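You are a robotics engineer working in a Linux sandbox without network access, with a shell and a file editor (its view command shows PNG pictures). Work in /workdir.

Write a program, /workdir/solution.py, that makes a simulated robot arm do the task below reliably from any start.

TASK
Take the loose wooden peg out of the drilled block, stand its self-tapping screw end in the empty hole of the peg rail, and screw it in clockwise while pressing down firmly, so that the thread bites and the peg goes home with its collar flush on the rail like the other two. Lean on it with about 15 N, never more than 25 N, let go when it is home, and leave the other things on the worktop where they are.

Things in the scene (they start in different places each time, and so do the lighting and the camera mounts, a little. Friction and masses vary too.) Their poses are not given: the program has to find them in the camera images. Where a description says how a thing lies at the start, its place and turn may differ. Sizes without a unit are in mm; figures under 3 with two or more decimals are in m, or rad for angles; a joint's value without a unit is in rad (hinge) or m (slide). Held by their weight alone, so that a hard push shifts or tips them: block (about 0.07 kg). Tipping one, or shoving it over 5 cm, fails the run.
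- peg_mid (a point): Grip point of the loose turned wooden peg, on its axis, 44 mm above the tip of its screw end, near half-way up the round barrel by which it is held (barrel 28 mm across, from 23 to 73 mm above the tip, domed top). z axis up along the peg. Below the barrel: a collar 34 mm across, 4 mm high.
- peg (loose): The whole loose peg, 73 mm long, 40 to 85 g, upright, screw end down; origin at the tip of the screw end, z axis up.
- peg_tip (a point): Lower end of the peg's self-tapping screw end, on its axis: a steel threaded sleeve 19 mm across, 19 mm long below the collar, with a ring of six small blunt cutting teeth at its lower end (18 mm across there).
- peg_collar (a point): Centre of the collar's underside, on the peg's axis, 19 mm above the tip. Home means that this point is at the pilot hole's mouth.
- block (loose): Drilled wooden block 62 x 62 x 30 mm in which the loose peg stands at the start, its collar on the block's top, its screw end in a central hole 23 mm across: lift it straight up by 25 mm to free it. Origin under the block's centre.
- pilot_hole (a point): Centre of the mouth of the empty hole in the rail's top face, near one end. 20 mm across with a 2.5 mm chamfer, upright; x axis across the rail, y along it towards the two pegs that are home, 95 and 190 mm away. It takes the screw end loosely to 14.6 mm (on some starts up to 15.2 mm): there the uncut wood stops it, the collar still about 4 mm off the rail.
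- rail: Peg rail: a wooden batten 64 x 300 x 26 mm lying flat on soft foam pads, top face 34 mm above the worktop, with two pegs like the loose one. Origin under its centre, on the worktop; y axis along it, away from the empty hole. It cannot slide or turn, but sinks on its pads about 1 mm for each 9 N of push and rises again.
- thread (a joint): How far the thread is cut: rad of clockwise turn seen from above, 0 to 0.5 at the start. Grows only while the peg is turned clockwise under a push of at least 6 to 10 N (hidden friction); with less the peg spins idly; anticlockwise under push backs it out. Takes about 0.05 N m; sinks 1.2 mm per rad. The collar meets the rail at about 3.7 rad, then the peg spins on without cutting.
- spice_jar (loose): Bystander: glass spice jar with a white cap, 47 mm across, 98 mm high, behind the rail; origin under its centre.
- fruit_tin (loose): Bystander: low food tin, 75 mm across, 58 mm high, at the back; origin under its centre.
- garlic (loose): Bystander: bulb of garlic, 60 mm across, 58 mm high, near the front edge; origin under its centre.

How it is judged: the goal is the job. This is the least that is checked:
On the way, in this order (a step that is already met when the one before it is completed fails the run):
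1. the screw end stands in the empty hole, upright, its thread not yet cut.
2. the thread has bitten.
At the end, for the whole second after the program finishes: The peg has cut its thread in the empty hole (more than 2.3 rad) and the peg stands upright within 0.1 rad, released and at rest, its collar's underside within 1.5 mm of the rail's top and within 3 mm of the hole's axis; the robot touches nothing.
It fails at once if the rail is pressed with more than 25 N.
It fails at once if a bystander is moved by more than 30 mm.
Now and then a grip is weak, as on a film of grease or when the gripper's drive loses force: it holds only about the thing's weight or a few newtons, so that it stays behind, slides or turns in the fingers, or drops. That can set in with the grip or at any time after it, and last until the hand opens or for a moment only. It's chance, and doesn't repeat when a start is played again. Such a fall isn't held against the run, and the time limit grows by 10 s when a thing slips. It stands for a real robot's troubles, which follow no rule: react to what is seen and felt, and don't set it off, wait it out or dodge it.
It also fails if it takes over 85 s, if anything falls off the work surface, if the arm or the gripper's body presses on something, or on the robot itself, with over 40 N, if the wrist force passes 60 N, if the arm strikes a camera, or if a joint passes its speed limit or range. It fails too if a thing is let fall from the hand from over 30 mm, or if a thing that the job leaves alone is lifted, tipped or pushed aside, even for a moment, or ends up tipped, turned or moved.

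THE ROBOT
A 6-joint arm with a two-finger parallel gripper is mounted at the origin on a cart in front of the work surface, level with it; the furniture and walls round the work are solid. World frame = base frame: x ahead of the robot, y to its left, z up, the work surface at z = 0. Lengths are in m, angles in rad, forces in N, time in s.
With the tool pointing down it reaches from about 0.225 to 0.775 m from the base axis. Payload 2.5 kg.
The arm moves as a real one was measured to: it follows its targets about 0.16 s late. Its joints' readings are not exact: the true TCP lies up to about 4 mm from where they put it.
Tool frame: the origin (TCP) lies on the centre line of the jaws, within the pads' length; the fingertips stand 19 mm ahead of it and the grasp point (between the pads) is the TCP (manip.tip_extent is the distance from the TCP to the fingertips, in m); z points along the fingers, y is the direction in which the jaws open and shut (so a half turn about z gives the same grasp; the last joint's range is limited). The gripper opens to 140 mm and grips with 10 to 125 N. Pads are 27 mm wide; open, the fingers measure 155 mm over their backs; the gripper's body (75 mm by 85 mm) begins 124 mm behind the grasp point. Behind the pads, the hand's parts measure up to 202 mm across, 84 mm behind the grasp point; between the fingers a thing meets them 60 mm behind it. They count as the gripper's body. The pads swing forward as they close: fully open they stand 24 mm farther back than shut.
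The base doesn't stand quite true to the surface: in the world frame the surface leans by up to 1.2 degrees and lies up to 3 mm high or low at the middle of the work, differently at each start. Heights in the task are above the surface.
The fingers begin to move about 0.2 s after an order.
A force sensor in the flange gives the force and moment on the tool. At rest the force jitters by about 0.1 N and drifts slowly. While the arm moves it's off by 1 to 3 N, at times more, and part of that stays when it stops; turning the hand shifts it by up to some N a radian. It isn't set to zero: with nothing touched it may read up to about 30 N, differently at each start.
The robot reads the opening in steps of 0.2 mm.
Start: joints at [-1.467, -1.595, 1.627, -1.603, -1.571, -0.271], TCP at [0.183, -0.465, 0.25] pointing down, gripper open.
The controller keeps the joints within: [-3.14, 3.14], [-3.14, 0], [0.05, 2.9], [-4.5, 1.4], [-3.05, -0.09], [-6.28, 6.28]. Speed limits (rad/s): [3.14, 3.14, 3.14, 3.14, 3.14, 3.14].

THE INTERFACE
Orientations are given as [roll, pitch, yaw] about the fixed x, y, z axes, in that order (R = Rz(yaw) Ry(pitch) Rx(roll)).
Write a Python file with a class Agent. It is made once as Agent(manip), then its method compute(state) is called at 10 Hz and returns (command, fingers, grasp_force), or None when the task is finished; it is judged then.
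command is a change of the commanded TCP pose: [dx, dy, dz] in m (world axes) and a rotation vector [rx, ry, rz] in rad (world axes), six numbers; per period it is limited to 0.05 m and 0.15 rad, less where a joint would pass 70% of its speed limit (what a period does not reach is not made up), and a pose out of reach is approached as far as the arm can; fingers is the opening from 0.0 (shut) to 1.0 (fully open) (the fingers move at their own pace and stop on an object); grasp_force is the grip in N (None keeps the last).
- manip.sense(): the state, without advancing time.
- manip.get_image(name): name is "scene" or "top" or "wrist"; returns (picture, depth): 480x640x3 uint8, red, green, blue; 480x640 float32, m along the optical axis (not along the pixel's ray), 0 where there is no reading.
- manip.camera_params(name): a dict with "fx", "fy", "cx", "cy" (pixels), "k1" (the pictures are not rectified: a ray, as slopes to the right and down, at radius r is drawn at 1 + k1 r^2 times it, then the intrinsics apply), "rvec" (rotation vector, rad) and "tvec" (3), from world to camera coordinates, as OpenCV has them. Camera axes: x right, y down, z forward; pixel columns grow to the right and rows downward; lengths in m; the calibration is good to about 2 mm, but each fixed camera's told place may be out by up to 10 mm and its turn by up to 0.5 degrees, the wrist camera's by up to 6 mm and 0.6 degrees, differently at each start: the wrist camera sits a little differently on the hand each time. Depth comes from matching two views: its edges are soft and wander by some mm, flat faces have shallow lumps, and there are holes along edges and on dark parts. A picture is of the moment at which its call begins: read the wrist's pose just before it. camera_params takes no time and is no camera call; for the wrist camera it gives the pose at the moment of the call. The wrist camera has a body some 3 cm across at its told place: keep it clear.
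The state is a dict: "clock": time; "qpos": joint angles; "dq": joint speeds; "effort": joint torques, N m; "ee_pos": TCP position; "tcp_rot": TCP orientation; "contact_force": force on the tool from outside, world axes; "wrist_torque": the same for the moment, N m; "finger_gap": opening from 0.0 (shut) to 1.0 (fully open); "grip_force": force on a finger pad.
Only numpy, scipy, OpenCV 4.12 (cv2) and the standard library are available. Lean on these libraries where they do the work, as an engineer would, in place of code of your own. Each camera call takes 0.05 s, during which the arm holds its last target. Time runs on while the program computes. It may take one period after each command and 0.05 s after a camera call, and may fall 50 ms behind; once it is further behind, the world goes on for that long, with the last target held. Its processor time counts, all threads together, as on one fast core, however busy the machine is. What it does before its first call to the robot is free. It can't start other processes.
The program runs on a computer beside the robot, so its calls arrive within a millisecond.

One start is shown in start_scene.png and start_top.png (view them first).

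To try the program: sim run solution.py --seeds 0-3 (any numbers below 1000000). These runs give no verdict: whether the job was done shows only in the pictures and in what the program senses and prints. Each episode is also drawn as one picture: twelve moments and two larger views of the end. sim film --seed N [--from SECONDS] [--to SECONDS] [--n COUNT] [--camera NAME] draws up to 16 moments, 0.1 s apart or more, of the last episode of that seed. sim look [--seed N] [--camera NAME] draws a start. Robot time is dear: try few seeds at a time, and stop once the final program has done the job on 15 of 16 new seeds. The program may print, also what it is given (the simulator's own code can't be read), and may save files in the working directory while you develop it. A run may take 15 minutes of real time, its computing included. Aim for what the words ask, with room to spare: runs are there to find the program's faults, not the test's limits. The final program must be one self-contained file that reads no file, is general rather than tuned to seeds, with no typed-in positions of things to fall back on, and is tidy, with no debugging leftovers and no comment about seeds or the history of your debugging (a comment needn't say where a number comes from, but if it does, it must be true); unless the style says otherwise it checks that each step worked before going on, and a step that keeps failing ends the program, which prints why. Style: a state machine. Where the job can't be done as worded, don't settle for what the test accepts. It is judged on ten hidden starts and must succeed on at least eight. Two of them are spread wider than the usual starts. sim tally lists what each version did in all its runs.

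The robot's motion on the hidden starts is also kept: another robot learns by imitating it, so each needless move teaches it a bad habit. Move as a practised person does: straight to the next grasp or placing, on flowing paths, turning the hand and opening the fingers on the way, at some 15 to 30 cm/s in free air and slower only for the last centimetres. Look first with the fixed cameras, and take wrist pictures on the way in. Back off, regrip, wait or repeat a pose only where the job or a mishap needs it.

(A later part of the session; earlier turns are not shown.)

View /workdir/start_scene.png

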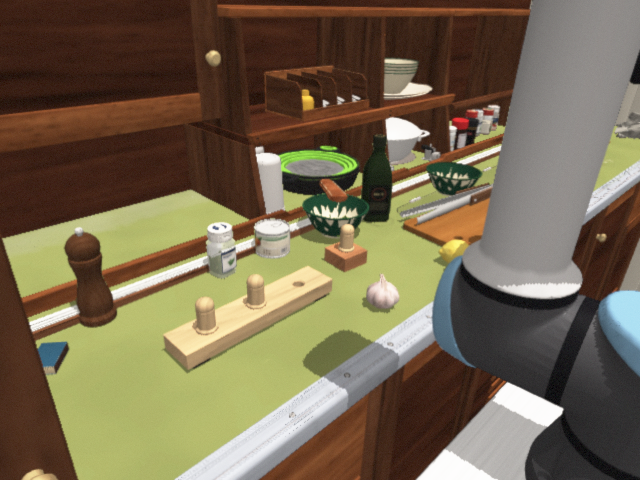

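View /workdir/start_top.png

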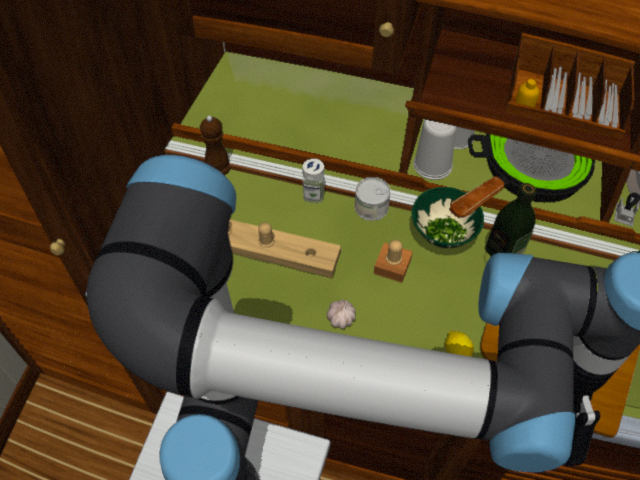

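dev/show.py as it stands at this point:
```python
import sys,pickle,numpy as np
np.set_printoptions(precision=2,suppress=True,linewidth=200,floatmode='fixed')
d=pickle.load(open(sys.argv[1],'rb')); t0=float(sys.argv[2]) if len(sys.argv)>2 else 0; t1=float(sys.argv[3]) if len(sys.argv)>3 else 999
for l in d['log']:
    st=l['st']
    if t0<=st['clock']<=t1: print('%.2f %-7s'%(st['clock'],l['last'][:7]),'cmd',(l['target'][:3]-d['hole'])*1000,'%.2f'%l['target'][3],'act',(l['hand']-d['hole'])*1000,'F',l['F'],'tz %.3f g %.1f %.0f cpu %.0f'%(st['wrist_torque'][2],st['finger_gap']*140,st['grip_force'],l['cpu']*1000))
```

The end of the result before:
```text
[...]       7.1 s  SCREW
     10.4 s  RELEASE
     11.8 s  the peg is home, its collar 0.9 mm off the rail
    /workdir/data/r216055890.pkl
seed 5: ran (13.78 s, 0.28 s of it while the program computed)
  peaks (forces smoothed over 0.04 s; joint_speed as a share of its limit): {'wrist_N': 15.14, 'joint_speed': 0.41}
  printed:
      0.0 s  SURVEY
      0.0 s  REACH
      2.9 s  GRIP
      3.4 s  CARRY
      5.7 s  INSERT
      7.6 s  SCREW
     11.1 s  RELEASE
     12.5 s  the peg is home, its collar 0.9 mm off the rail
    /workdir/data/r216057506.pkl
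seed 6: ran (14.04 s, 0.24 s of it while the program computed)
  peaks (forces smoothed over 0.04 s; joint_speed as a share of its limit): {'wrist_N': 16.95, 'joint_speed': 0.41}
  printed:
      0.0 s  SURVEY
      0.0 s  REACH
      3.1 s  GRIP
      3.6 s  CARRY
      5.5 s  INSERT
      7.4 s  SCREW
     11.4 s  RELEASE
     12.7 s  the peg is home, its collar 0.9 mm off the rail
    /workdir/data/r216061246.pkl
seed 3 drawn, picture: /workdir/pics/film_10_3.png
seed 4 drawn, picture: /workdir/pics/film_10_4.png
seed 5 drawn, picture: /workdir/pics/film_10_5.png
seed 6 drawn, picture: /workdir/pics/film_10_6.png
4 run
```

```bash
cd /workdir/dev; python3 show.py ../data/r216071953.pkl 2.5 | cut -c1-150; echo; python3 show.py ../data/r216057506.pkl 3.2 8| cut -c1-150; for f in 216071953 216055890 216057506 216061246; do python3 show.py ../data/r$f.pkl | awk '$2=="CARRY"||$2=="SCREW"||$2=="INSERT"{printf "%s ",$(NF-2)}'; echo; done
```

```text
2.52 REACH   cmd [  33.34 -245.23   35.54] 1.02 act [  33.02 -245.47   70.34] F [ 0.02 -1.02  0.98] tz 0.000 g 60.0 0 cpu 0
2.62 REACH   cmd [  33.34 -245.26   27.13] 1.02 act [  33.35 -245.32   55.65] F [ 0.64 -0.50 -0.93] tz -0.003 g 60.0 0 cpu 1
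2.72 REACH   cmd [  33.33 -245.30   22.23] 1.02 act [  33.36 -245.27   42.66] F [ 1.39 -0.42 -0.57] tz -0.020 g 60.0 0 cpu 0
2.82 GRIP    cmd [  33.33 -245.30   20.81] 1.02 act [  33.31 -245.24   32.63] F [ 0.99 -0.89 -0.01] tz 0.000 g 60.0 0 cpu 0
2.92 GRIP    cmd [  33.33 -245.30   20.81] 1.02 act [  33.27 -245.22   25.97] F [ 0.66 -0.64 -0.87] tz -0.010 g 60.0 0 cpu 0
3.02 GRIP    cmd [  33.33 -245.30   20.81] 1.02 act [  33.26 -245.25   22.54] F [ 0.83 -1.28 -0.43] tz -0.023 g 60.0 0 cpu 0
3.12 GRIP    cmd [  33.33 -245.30   20.81] 1.02 act [  33.28 -245.26   21.29] F [ 1.00 -0.55  0.05] tz -0.021 g 60.0 0 cpu 0
3.22 GRIP    cmd [  33.33 -245.30   20.81] 1.02 act [  33.31 -245.29   20.94] F [ 0.10 -0.44  0.74] tz -0.009 g 37.7 0 cpu 1
3.32 CARRY   cmd [  33.33 -245.30   23.81] 1.02 act [  33.52 -245.45   21.17] F [-0.33  0.50  5.06] tz -0.011 g 25.5 68 cpu 0
3.42 CARRY   cmd [  33.33 -245.30   32.81] 1.02 act [  33.40 -245.36   21.27] F [-0.29  0.20 -0.44] tz -0.015 g 25.5 68 cpu 1
3.52 CARRY   cmd [  33.33 -245.30   45.81] 1.02 act [  33.17 -245.20   23.17] F [-0.29  0.13 -0.94] tz -0.002 g 25.5 68 cpu 1
3.62 CARRY   cmd [  33.10 -245.16   56.14] 1.02 act [  33.17 -245.22   29.48] F [-0.16  0.01 -1.71] tz -0.015 g 25.5 68 cpu 27
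3.77 CARRY   cmd [  32.18 -239.31   64.54] 1.02 act [  33.37 -245.35   42.76] F [ 0.53  0.44 -0.14] tz -0.007 g 25.5 68 cpu 0
3.87 CARRY   cmd [  30.15 -225.09   71.52] 1.02 act [  33.15 -244.70   51.19] F [-0.52  0.03 -0.87] tz -0.017 g 25.5 68 cpu 1
3.97 CARRY   cmd [  27.18 -203.86   76.52] 1.02 act [  32.46 -240.67   59.75] F [-0.02 -1.03  0.21] tz -0.020 g 25.5 68 cpu 0
4.07 CARRY   cmd [  23.55 -177.65   79.72] 1.02 act [  30.96 -230.15   67.26] F [ 0.50 -2.10  0.09] tz -0.019 g 25.5 69 cpu 0
4.17 CARRY   cmd [  19.85 -150.94   81.27] 1.02 act [  28.72 -212.81   73.29] F [ 0.71 -0.72 -0.57] tz -0.026 g 27.4 13 cpu 30
4.32 CARRY   cmd [  16.18 -124.21   81.87] 1.02 act [  24.76 -183.53   78.64] F [ 0.67 -1.38 -0.20] tz 0.006 g 27.4 13 cpu 25
4.47 CARRY   cmd [ 12.56 -97.43  81.86] 1.02 act [  20.97 -156.36   80.83] F [ 0.42 -0.78  0.64] tz -0.009 g 27.4 13 cpu 27
4.62 CARRY   cmd [  8.98 -71.50  81.47] 1.02 act [  17.25 -129.54   81.69] F [-0.07 -1.01 -0.68] tz -0.015 g 27.4 13 cpu 27
4.77 CARRY   cmd [  5.84 -48.83  80.59] 1.02 act [  13.61 -102.84   81.83] F [-1.12 -0.92 -0.94] tz -0.028 g 27.4 13 cpu 27
4.92 CARRY   cmd [  4.02 -33.60  79.50] 1.02 act [ 10.04 -76.99  81.50] F [-0.24 -0.45 -1.30] tz -0.030 g 27.4 13 cpu 64
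5.07 CARRY   cmd [  2.31 -20.04  77.68] 1.02 act [  6.82 -54.17  80.73] F [ 1.40 -1.26  0.07] tz -0.014 g 27.4 13 cpu 27
5.22 CARRY   cmd [ 0.86 -9.24 75.17] 1.02 act [  4.59 -37.18  79.64] F [-0.30 -1.51 -0.37] tz -0.017 g 27.4 13 cpu 53
5.37 CARRY   cmd [-0.10 -1.82 71.62] 1.02 act [  2.77 -23.15  77.93] F [ 0.79 -0.38  0.33] tz -0.009 g 27.4 13 cpu 26
5.52 CARRY   cmd [-0.40  0.17 66.48] 1.02 act [  1.27 -11.87  75.55] F [-0.24  0.05 -0.56] tz -0.028 g 27.4 13 cpu 27
5.67 CARRY   cmd [-0.37 -0.05 57.67] 1.02 act [ 0.22 -3.98 72.14] F [-0.25  0.02  0.65] tz -0.009 g 27.4 13 cpu 25
5.82 CARRY   cmd [-0.38 -0.22 51.20] 1.02 act [-0.27 -0.71 67.07] F [ 0.54 -0.08  0.34] tz -0.022 g 27.4 13 cpu 30
5.97 INSERT  cmd [-0.38 -0.22 49.80] 1.02 act [-0.38 -0.13 59.43] F [-0.02  0.90  0.16] tz -0.015 g 27.4 13 cpu 1
6.07 INSERT  cmd [-0.38 -0.22 48.40] 1.02 act [-0.43 -0.15 54.48] F [-0.43  0.02 -0.27] tz -0.018 g 27.4 13 cpu 0
6.17 INSERT  cmd [-0.38 -0.22 47.00] 1.02 act [-0.46 -0.18 51.28] F [-0.31  0.27  0.06] tz -0.007 g 27.4 13 cpu 1
6.27 INSERT  cmd [-0.38 -0.22 45.60] 1.02 act [-0.45 -0.18 49.30] F [-0.35  0.69 -0.06] tz 0.006 g 27.4 13 cpu 0
6.37 INSERT  cmd [-0.38 -0.22 44.20] 1.02 act [-0.44 -0.20 47.75] F [-0.29  0.52 -0.28] tz -0.003 g 27.4 13 cpu 0
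6.47 INSERT  cmd [-0.38 -0.22 42.95] 1.02 act [-0.43 -0.20 46.31] F [-0.09  0.29  0.00] tz -0.010 g 27.4 13 cpu 1
6.57 INSERT  cmd [-0.38 -0.22 41.72] 1.02 act [-0.43 -0.20 44.91] F [-0.30  0.75  0.44] tz -0.003 g 27.4 13 cpu 0
6.67 INSERT  cmd [-0.38 -0.22 40.40] 1.02 act [-0.43 -0.20 43.60] F [0.13 0.72 0.41] tz -0.002 g 27.4 13 cpu 0
6.77 INSERT  cmd [-0.38 -0.22 39.07] 1.02 act [-0.42 -0.21 42.33] F [0.09 0.81 0.17] tz -0.023 g 27.4 13 cpu 0
6.87 INSERT  cmd [-0.38 -0.22 37.67] 1.02 act [-0.43 -0.20 41.03] F [-0.40  0.37 -0.37] tz -0.009 g 27.4 13 cpu 0
6.97 INSERT  cmd [-0.38 -0.22 36.39] 1.02 act [-0.42 -0.20 39.71] F [-0.27  0.62 -0.19] tz -0.020 g 27.4 13 cpu 0
7.07 INSERT  cmd [-0.38 -0.22 35.14] 1.02 act [-0.43 -0.21 38.36] F [-0.38 -0.23  0.28] tz -0.002 g 27.4 13 cpu 0
7.17 INSERT  cmd [-0.38 -0.22 33.74] 1.02 act [-0.43 -0.21 37.04] F [-0.38 -0.15 -0.39] tz -0.003 g 27.4 13 cpu 0
7.27 INSERT  cmd [-0.38 -0.22 32.41] 1.02 act [-0.43 -0.20 35.75] F [-0.08  0.14 -0.24] tz -0.001 g 27.4 13 cpu 0
7.37 INSERT  cmd [-0.38 -0.22 31.09] 1.02 act [-0.42 -0.20 34.42] F [-0.20  0.23 -0.17] tz -0.001 g 27.4 13 cpu 0
7.47 INSERT  cmd [-0.38 -0.22 29.73] 1.02 act [-0.43 -0.20 33.07] F [-0.32  0.45 -0.29] tz -0.006 g 27.4 13 cpu 0
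7.57 INSERT  cmd [-0.38 -0.22 28.33] 1.02 act [-0.43 -0.21 31.74] F [-0.06  0.05 -0.68] tz -0.012 g 27.4 13 cpu 0
7.67 INSERT  cmd [-0.38 -0.22 27.12] 1.02 act [-0.42 -0.20 30.40] F [-0.28  0.07  0.07] tz -0.009 g 27.4 13 cpu 0
7.77 INSERT  cmd [-0.38 -0.22 26.12] 1.02 act [-0.38 -0.21 29.09] F [-0.54  0.36  1.66] tz -0.035 g 27.5 13 cpu 0
7.87 INSERT  cmd [-0.38 -0.22 24.89] 1.02 act [-0.37 -0.20 27.85] F [-0.56  0.04  1.81] tz 0.002 g 27.5 13 cpu 0
7.97 INSERT  cmd [-0.38 -0.22 23.73] 1.02 act [-0.35 -0.21 26.73] F [-0.43  0.54  1.81] tz -0.014 g 27.5 13 cpu 0
8.07 INSERT  cmd [-0.38 -0.22 22.78] 1.02 act [-0.35 -0.20 25.57] F [-0.55  0.52  2.74] tz -0.008 g 27.5 13 cpu 0
8.17 INSERT  cmd [-0.40 -0.21 22.58] 1.02 act [-0.26 -0.21 24.57] F [-2.19  1.06  6.89] tz 0.003 g 27.5 13 cpu 0
8.27 SCREW   cmd [-0.41 -0.20 22.58] 0.98 act [-0.11 -0.24 23.85] F [-3.50  1.48 12.27] tz 0.016 g 25.8 71 cpu 48
8.42 SCREW   cmd [-0.43 -0.19 22.48] 0.90 act [-0.06 -0.25 23.36] F [-4.52  1.35 14.34] tz 0.005 g 25.8 71 cpu 0
8.52 SCREW   cmd [-0.46 -0.16 22.29] 0.78 act [ 0.03 -0.28 23.32] F [-3.06  1.61 14.94] tz 0.021 g 25.8 71 cpu 0
8.62 SCREW   cmd [-0.48 -0.13 22.12] 0.65 act [ 0.09 -0.29 23.27] F [-3.85  1.78 14.88] tz 0.039 g 25.8 71 cpu 0
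8.72 SCREW   cmd [-0.51 -0.09 21.90] 0.52 act [ 0.14 -0.29 23.17] F [-3.44  1.83 14.27] tz 0.054 g 25.8 71 cpu 0
8.82 SCREW   cmd [-0.53 -0.05 21.75] 0.39 act [ 0.11 -0.27 23.00] F [-3.18  1.78 14.73] tz 0.056 g 25.8 71 cpu 1
8.92 SCREW   cmd [-0.54 -0.01 21.63] 0.26 act [ 0.07 -0.28 22.82] F [-3.12  0.99 15.24] tz 0.054 g 25.8 71 cpu 0
9.02 SCREW   cmd [-0.55  0.03 21.46] 0.13 act [ 0.02 -0.26 22.64] F [-2.45  1.83 15.00] tz 0.051 g 25.8 71 cpu 0
9.12 SCREW   cmd [-0.55  0.07 21.31] 0.00 act [ 0.03 -0.20 22.51] F [-1.97  1.52 15.09] tz 0.061 g 25.8 71 cpu 0
9.22 SCREW   cmd [-0.55  0.11 21.24] -0.13 act [ 0.04 -0.16 22.37] F [-3.17  2.62 15.95] tz 0.053 g 25.8 71 cpu 0
9.32 SCREW   cmd [-0.54  0.15 21.10] -0.26 act [ 0.02 -0.14 22.22] F [-3.54  0.75 15.53] tz 0.045 g 25.8 71 cpu 1
9.42 SCREW   cmd [-0.53  0.19 21.00] -0.39 act [ 0.06 -0.08 22.11] F [-3.75  2.74 15.91] tz 0.073 g 25.8 71 cpu 0
9.52 SCREW   cmd [-0.51  0.23 20.90] -0.52 act [ 0.06 -0.03 22.00] F [-2.24  1.58 15.99] tz 0.072 g 25.8 71 cpu 0
9.62 SCREW   cmd [-0.49  0.27 20.79] -0.65 act [ 0.05 -0.01 21.88] F [-2.68  1.76 15.80] tz 0.050 g 25.8 71 cpu 0
9.72 SCREW   cmd [-0.46  0.30 20.62] -0.78 act [ 0.09  0.05 21.78] F [-1.74  1.84 15.25] tz 0.069 g 25.8 71 cpu 1
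9.82 SCREW   cmd [-0.43  0.33 20.49] -0.91 act [ 0.10  0.09 21.65] F [-1.27  2.51 15.41] tz 0.094 g 25.8 71 cpu 0
9.92 SCREW   cmd [-0.39  0.35 20.41] -1.04 act [ 0.10  0.11 21.51] F [-1.60  2.24 15.61] tz 0.070 g 25.8 71 cpu 0
10.02 SCREW   cmd [-0.35  0.37 20.41] -1.17 act [ 0.13  0.15 21.38] F [-1.96  3.02 14.28] tz 0.074 g 25.8 71 cpu 0
10.12 SCREW   cmd [-0.31  0.39 20.41] -1.30 act [ 0.13  0.15 21.26] F [-2.43  2.34 14.75] tz 0.075 g 25.8 71 cpu 0
10.22 SCREW   cmd [-0.27  0.39 20.37] -1.43 act [ 0.17  0.20 21.21] F [-1.14  1.80 14.41] tz 0.075 g 25.8 71 cpu 0
10.32 SCREW   cmd [-0.23  0.40 20.30] -1.56 act [ 0.22  0.25 21.18] F [-1.30  0.83 14.08] tz 0.084 g 25.8 71 cpu 55
10.47 SCREW   cmd [-0.20  0.40 20.18] -1.69 act [ 0.26  0.30 21.11] F [-1.33  2.01 13.29] tz 0.084 g 25.8 71 cpu 1
10.57 SCREW   cmd [-0.16  0.39 20.10] -1.82 act [ 0.31  0.31 21.06] F [-0.53  2.74 13.40] tz 0.077 g 25.8 71 cpu 0
10.67 SCREW   cmd [-0.12  0.38 20.01] -1.95 act [ 0.33  0.33 20.97] F [-0.95  1.76 13.34] tz 0.097 g 25.8 71 cpu 3
10.77 SCREW   cmd [-0.09  0.36 19.95] -2.08 act [ 0.37  0.34 20.90] F [-1.23  2.16 13.69] tz 0.083 g 25.8 71 cpu 0
10.87 SCREW   cmd [-0.05  0.34 19.95] -2.21 act [ 0.41  0.36 20.82] F [-1.24  1.99 14.52] tz 0.101 g 25.8 71 cpu 0
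10.97 SCREW   cmd [-0.03  0.32 20.00] -2.30 act [ 0.44  0.37 20.76] F [-1.16  2.15 15.38] tz 0.100 g 25.8 71 cpu 1
11.07 SCREW   cmd [-0.02  0.31 19.98] -2.36 act [ 0.50  0.35 20.76] F [-1.17  2.71 14.97] tz 0.118 g 25.8 71 cpu 0
11.17 RELEASE cmd [-0.02  0.31 23.30] -2.36 act [ 0.51  0.35 20.76] F [-1.59  2.39 14.91] tz 0.097 g 25.8 71 cpu 0
11.27 RELEASE cmd [-0.02  0.31 23.30] -2.36 act [ 0.47  0.35 21.01] F [-0.87  1.78 11.88] tz 0.089 g 25.8 71 cpu 0
11.37 RELEASE cmd [-0.02  0.31 23.30] -2.36 act [ 0.39  0.33 22.38] F [2.38 0.99 5.21] tz 0.042 g 25.8 70 cpu 0
11.47 RELEASE cmd [-0.02  0.31 26.30] -2.36 act [ 0.05  0.30 22.95] F [ 1.53 -0.01 -0.09] tz 0.031 g 48.2 0 cpu 58
11.62 RELEASE cmd [-0.02  0.31 35.30] -2.36 act [-0.05  0.32 23.49] F [ 1.94 -0.35 -0.18] tz 0.020 g 60.0 0 cpu 0
11.72 RELEASE cmd [-0.02  0.31 50.27] -2.36 act [-0.16  0.34 25.70] F [ 1.64  0.29 -0.92] tz 0.017 g 60.0 0 cpu 0
11.82 RELEASE cmd [-0.02  0.31 65.88] -2.36 act [-0.17  0.35 32.21] F [ 1.55 -0.45 -2.16] tz -0.004 g 60.0 0 cpu 0
11.92 RELEASE cmd [-0.02  0.31 77.98] -2.36 act [-0.01  0.29 43.75] F [3.19 0.01 0.04] tz 0.028 g 60.0 0 cpu 0
12.02 RELEASE cmd [-0.02  0.31 86.59] -2.36 act [ 0.21  0.23 57.77] F [ 2.49 -0.58 -0.33] tz 0.016 g 60.0 0 cpu 3
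12.12 RELEASE cmd [-0.02  0.31 91.69] -2.36 act [ 0.29  0.21 70.73] F [2.44 0.25 1.22] tz 0.021 g 60.0 0 cpu 1
12.22 RELEASE cmd [-0.02  0.31 93.30] -2.36 act [ 0.26  0.23 80.92] F [ 1.21 -0.77  1.05] tz 0.031 g 60.0 0 cpu 0
12.32 RELEASE cmd [-0.02  0.31 93.30] -2.36 act [ 0.19  0.25 87.81] F [ 1.81 -0.08  0.24] tz 0.003 g 60.0 0 cpu 0
12.42 RELEASE cmd [-0.02  0.31 93.30] -2.36 act [ 0.12  0.27 91.42] F [ 2.30 -0.20  0.22] tz 0.041 g 60.0 0 cpu 0
12.52 RELEASE cmd [-0.02  0.31 93.30] -2.36 act [ 0.04  0.29 92.74] F [ 1.97 -0.44 -0.14] tz 0.020 g 60.0 0 cpu 0

3.28 GRIP    cmd [ -56.60 -281.30   20.08] 0.69 act [ -56.61 -281.29   20.14] F [-0.29  0.13  0.10] tz 0.427 g 37.7 0 cpu 1
3.38 CARRY   cmd [ -56.60 -281.30   23.09] 0.69 act [ -56.43 -281.46   20.39] F [-0.32  0.25  4.35] tz 0.435 g 25.7 68 cpu 0
3.48 CARRY   cmd [ -56.60 -281.30   32.08] 0.69 act [ -56.55 -281.34   20.49] F [-0.72  0.03 -1.18] tz 0.435 g 25.7 68 cpu 0
3.58 CARRY   cmd [ -56.60 -281.30   44.86] 0.69 act [ -56.74 -281.17   22.45] F [-0.39 -0.15 -1.88] tz 0.421 g 25.7 68 cpu 1
3.68 CARRY   cmd [ -56.50 -281.05   54.71] 0.69 act [ -56.75 -281.19   28.76] F [ 0.18  0.73 -1.87] tz 0.419 g 25.7 68 cpu 23
3.83 CARRY   cmd [ -55.32 -275.44   62.68] 0.69 act [ -56.54 -281.34   41.81] F [ 0.22 -0.73 -2.25] tz 0.464 g 25.7 68 cpu 1
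3.93 CARRY   cmd [ -52.46 -261.66   69.39] 0.69 act [ -56.42 -280.67   49.94] F [-0.89 -1.54 -0.76] tz 0.446 g 25.7 68 cpu 0
4.03 CARRY   cmd [ -48.19 -241.04   74.35] 0.69 act [ -55.52 -276.72   58.11] F [ 0.78 -1.69 -0.20] tz 0.435 g 25.7 68 cpu 0
4.13 CARRY   cmd [ -42.87 -215.27   77.72] 0.69 act [ -53.33 -266.60   65.32] F [-1.35 -0.15 -1.62] tz 0.462 g 25.7 68 cpu 0
4.23 CARRY   cmd [ -37.42 -188.90   79.63] 0.69 act [ -49.67 -249.78   71.12] F [ 0.17 -1.10  0.31] tz 0.453 g 25.7 68 cpu 0
4.33 CARRY   cmd [ -31.96 -162.47   80.62] 0.69 act [ -44.86 -227.45   75.36] F [ 0.43 -0.13  1.05] tz 0.457 g 25.7 68 cpu 0
4.43 CARRY   cmd [ -26.49 -136.03   80.98] 0.69 act [ -39.56 -202.41   78.14] F [1.11 0.68 0.13] tz 0.449 g 25.7 68 cpu 2
4.53 CARRY   cmd [ -21.03 -109.59   80.95] 0.69 act [ -34.13 -176.40   79.74] F [-1.92 -0.56 -0.57] tz 0.471 g 25.7 68 cpu 0
4.63 CARRY   cmd [-15.60 -83.29  80.55] 0.69 act [ -28.69 -150.11   80.54] F [ 1.28  0.33 -1.75] tz 0.441 g 25.7 68 cpu 0
4.73 CARRY   cmd [-10.69 -59.53  79.73] 0.69 act [ -23.22 -123.75   80.79] F [-0.39  2.04 -0.29] tz 0.432 g 25.7 68 cpu 0
4.83 CARRY   cmd [ -6.49 -39.20  78.48] 0.69 act [-17.87 -97.64  80.60] F [-0.98  0.53 -1.78] tz 0.453 g 25.7 68 cpu 1
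4.93 CARRY   cmd [ -4.27 -25.09  77.46] 0.69 act [-12.88 -73.09  80.00] F [-1.24  1.27 -1.25] tz 0.444 g 25.7 68 cpu 57
5.08 CARRY   cmd [ -2.21 -13.28  75.61] 0.69 act [ -7.60 -45.53  78.72] F [-0.14  1.84 -0.99] tz 0.440 g 25.7 68 cpu 1
5.18 CARRY   cmd [-0.60 -4.47 72.90] 0.69 act [ -5.33 -32.36  77.80] F [ 0.44 -0.70  0.23] tz 0.452 g 25.7 68 cpu 2
5.28 CARRY   cmd [ 0.25  0.24 68.95] 0.69 act [ -3.25 -20.15  76.31] F [ 0.26 -0.16 -0.72] tz 0.457 g 25.7 68 cpu 0
5.38 CARRY   cmd [ 0.20  0.28 61.95] 0.69 act [ -1.53 -10.18  73.98] F [ 0.12  1.02 -1.56] tz 0.432 g 25.7 68 cpu 0
5.48 CARRY   cmd [ 0.13  0.14 53.81] 0.69 act [-0.37 -3.64 70.46] F [ 0.12 -0.06 -1.05] tz 0.470 g 25.7 68 cpu 0
5.58 CARRY   cmd [ 0.05 -0.03 49.18] 0.69 act [ 0.05 -0.91 64.85] F [ 0.94  0.42 -1.03] tz 0.469 g 25.7 68 cpu 1
5.68 INSERT  cmd [ 0.05 -0.03 47.78] 0.69 act [ 0.08 -0.14 57.93] F [-0.26 -0.36  0.01] tz 0.444 g 25.7 68 cpu 0
5.78 INSERT  cmd [ 0.05 -0.03 46.38] 0.69 act [-0.03 -0.01 52.34] F [-0.32  0.00  0.61] tz 0.459 g 25.7 68 cpu 0
5.88 INSERT  cmd [ 0.05 -0.03 44.98] 0.69 act [-0.04 -0.01 49.20] F [-0.66  0.06  0.51] tz 0.431 g 25.7 68 cpu 1
5.98 INSERT  cmd [ 0.05 -0.03 43.58] 0.69 act [-0.02 -0.01 47.26] F [-0.57  0.19  0.62] tz 0.432 g 25.7 68 cpu 0
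6.08 INSERT  cmd [ 0.05 -0.03 42.42] 0.69 act [ 0.00 -0.02 45.73] F [0.03 0.17 0.13] tz 0.412 g 25.7 68 cpu 0
6.18 INSERT  cmd [ 0.05 -0.03 41.05] 0.69 act [ 0.01 -0.02 44.30] F [-0.35 -0.38  0.16] tz 0.431 g 25.7 68 cpu 0
6.28 INSERT  cmd [ 0.05 -0.03 39.74] 0.69 act [ 0.00 -0.01 43.00] F [-0.74  0.23  0.05] tz 0.449 g 25.7 68 cpu 0
6.38 INSERT  cmd [ 0.05 -0.03 38.42] 0.69 act [ 0.01 -0.01 41.69] F [-0.41  0.10  0.05] tz 0.431 g 25.7 68 cpu 0
6.48 INSERT  cmd [ 0.05 -0.03 37.15] 0.69 act [ 0.01 -0.01 40.38] F [-0.17  0.10  0.18] tz 0.418 g 25.7 68 cpu 0
6.58 INSERT  cmd [ 0.05 -0.03 35.87] 0.69 act [-0.00 -0.00 39.06] F [-0.34  0.12  0.37] tz 0.456 g 25.7 68 cpu 0
6.68 INSERT  cmd [ 0.05 -0.03 34.56] 0.69 act [-0.00 -0.01 37.77] F [-0.17  0.09  0.27] tz 0.438 g 25.7 68 cpu 0
6.78 INSERT  cmd [ 0.05 -0.03 33.26] 0.69 act [-0.00 -0.01 36.47] F [-0.49 -0.21  0.23] tz 0.427 g 25.7 68 cpu 0
6.88 INSERT  cmd [ 0.05 -0.03 31.87] 0.69 act [ 0.00 -0.01 35.18] F [-0.34  0.21 -0.20] tz 0.443 g 25.7 68 cpu 0
6.98 INSERT  cmd [ 0.05 -0.03 30.54] 0.69 act [ 0.00 -0.01 33.88] F [-0.54 -0.05 -0.29] tz 0.430 g 25.7 68 cpu 1
7.08 INSERT  cmd [ 0.05 -0.03 29.20] 0.69 act [-0.00 -0.01 32.52] F [-0.81 -0.13 -0.26] tz 0.429 g 25.7 68 cpu 0
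7.18 INSERT  cmd [ 0.05 -0.03 27.94] 0.69 act [-0.01 -0.02 31.18] F [-1.17  0.11  0.10] tz 0.429 g 25.7 68 cpu 0
7.28 INSERT  cmd [ 0.05 -0.03 26.87] 0.69 act [ 0.01 -0.01 29.87] F [-0.98 -0.59  1.27] tz 0.444 g 25.7 68 cpu 0
7.38 INSERT  cmd [ 0.05 -0.03 26.72] 0.69 act [ 0.12 -0.01 28.79] F [-2.21  0.06  6.36] tz 0.457 g 25.7 68 cpu 0
7.48 INSERT  cmd [-0.02 -0.01 26.64] 0.69 act [ 0.21 -0.02 27.94] F [-3.64  0.92 10.85] tz 0.443 g 25.7 69 cpu 0
7.58 SCREW   cmd [-0.02 -0.01 26.50] 0.65 act [ 0.25 -0.01 27.54] F [-4.58  0.87 12.71] tz 0.453 g 25.7 69 cpu 29
7.73 SCREW   cmd [-0.02 -0.02 26.27] 0.57 act [ 0.27 -0.01 27.36] F [-4.30  1.25 13.27] tz 0.447 g 25.7 69 cpu 0
7.83 SCREW   cmd [-0.01 -0.03 26.02] 0.45 act [ 0.36 -0.03 27.28] F [-4.48  1.05 13.54] tz 0.467 g 25.7 69 cpu 0
7.93 SCREW   cmd [-0.00 -0.04 25.84] 0.32 act [ 0.39 -0.02 27.14] F [-3.69  1.05 14.24] tz 0.474 g 25.7 69 cpu 0
68 68 68 68 68 68 68 69 13 13 13 13 13 13 13 13 13 13 13 13 13 13 13 13 13 13 13 13 13 13 13 13 13 13 13 13 13 13 13 13 13 13 13 71 71 71 71 71 71 71 71 71 71 71 71 71 71 71 71 71 71 71 71 71 71 71 71 71 71 71 71 
68 68 68 68 68 68 68 68 68 68 68 68 68 68 68 68 68 68 68 68 68 68 68 68 68 68 68 68 68 68 68 68 68 68 68 68 68 69 69 69 69 69 69 69 69 69 69 69 69 69 69 69 69 69 69 69 69 69 69 69 69 69 69 69 69 69 69 69 69 69 
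68 68 68 68 68 68 68 68 68 68 68 68 68 68 68 68 68 68 68 68 68 68 68 68 68 68 68 68 68 68 68 68 68 68 68 68 68 68 68 68 69 69 69 69 69 69 70 70 70 70 70 70 70 70 70 70 70 70 70 70 69 69 69 69 69 70 70 70 69 69 69 69 69 69 69 
68 68 68 68 68 68 68 68 68 68 68 68 68 68 68 68 68 68 68 68 68 68 68 68 68 68 68 68 68 68 68 68 68 68 68 68 69 69 69 69 69 69 70 70 70 70 70 70 70 70 70 70 70 70 70 70 70 70 70 70 70 70 70 70 70 70 70 70 70 70 70 70 70 70 70
```

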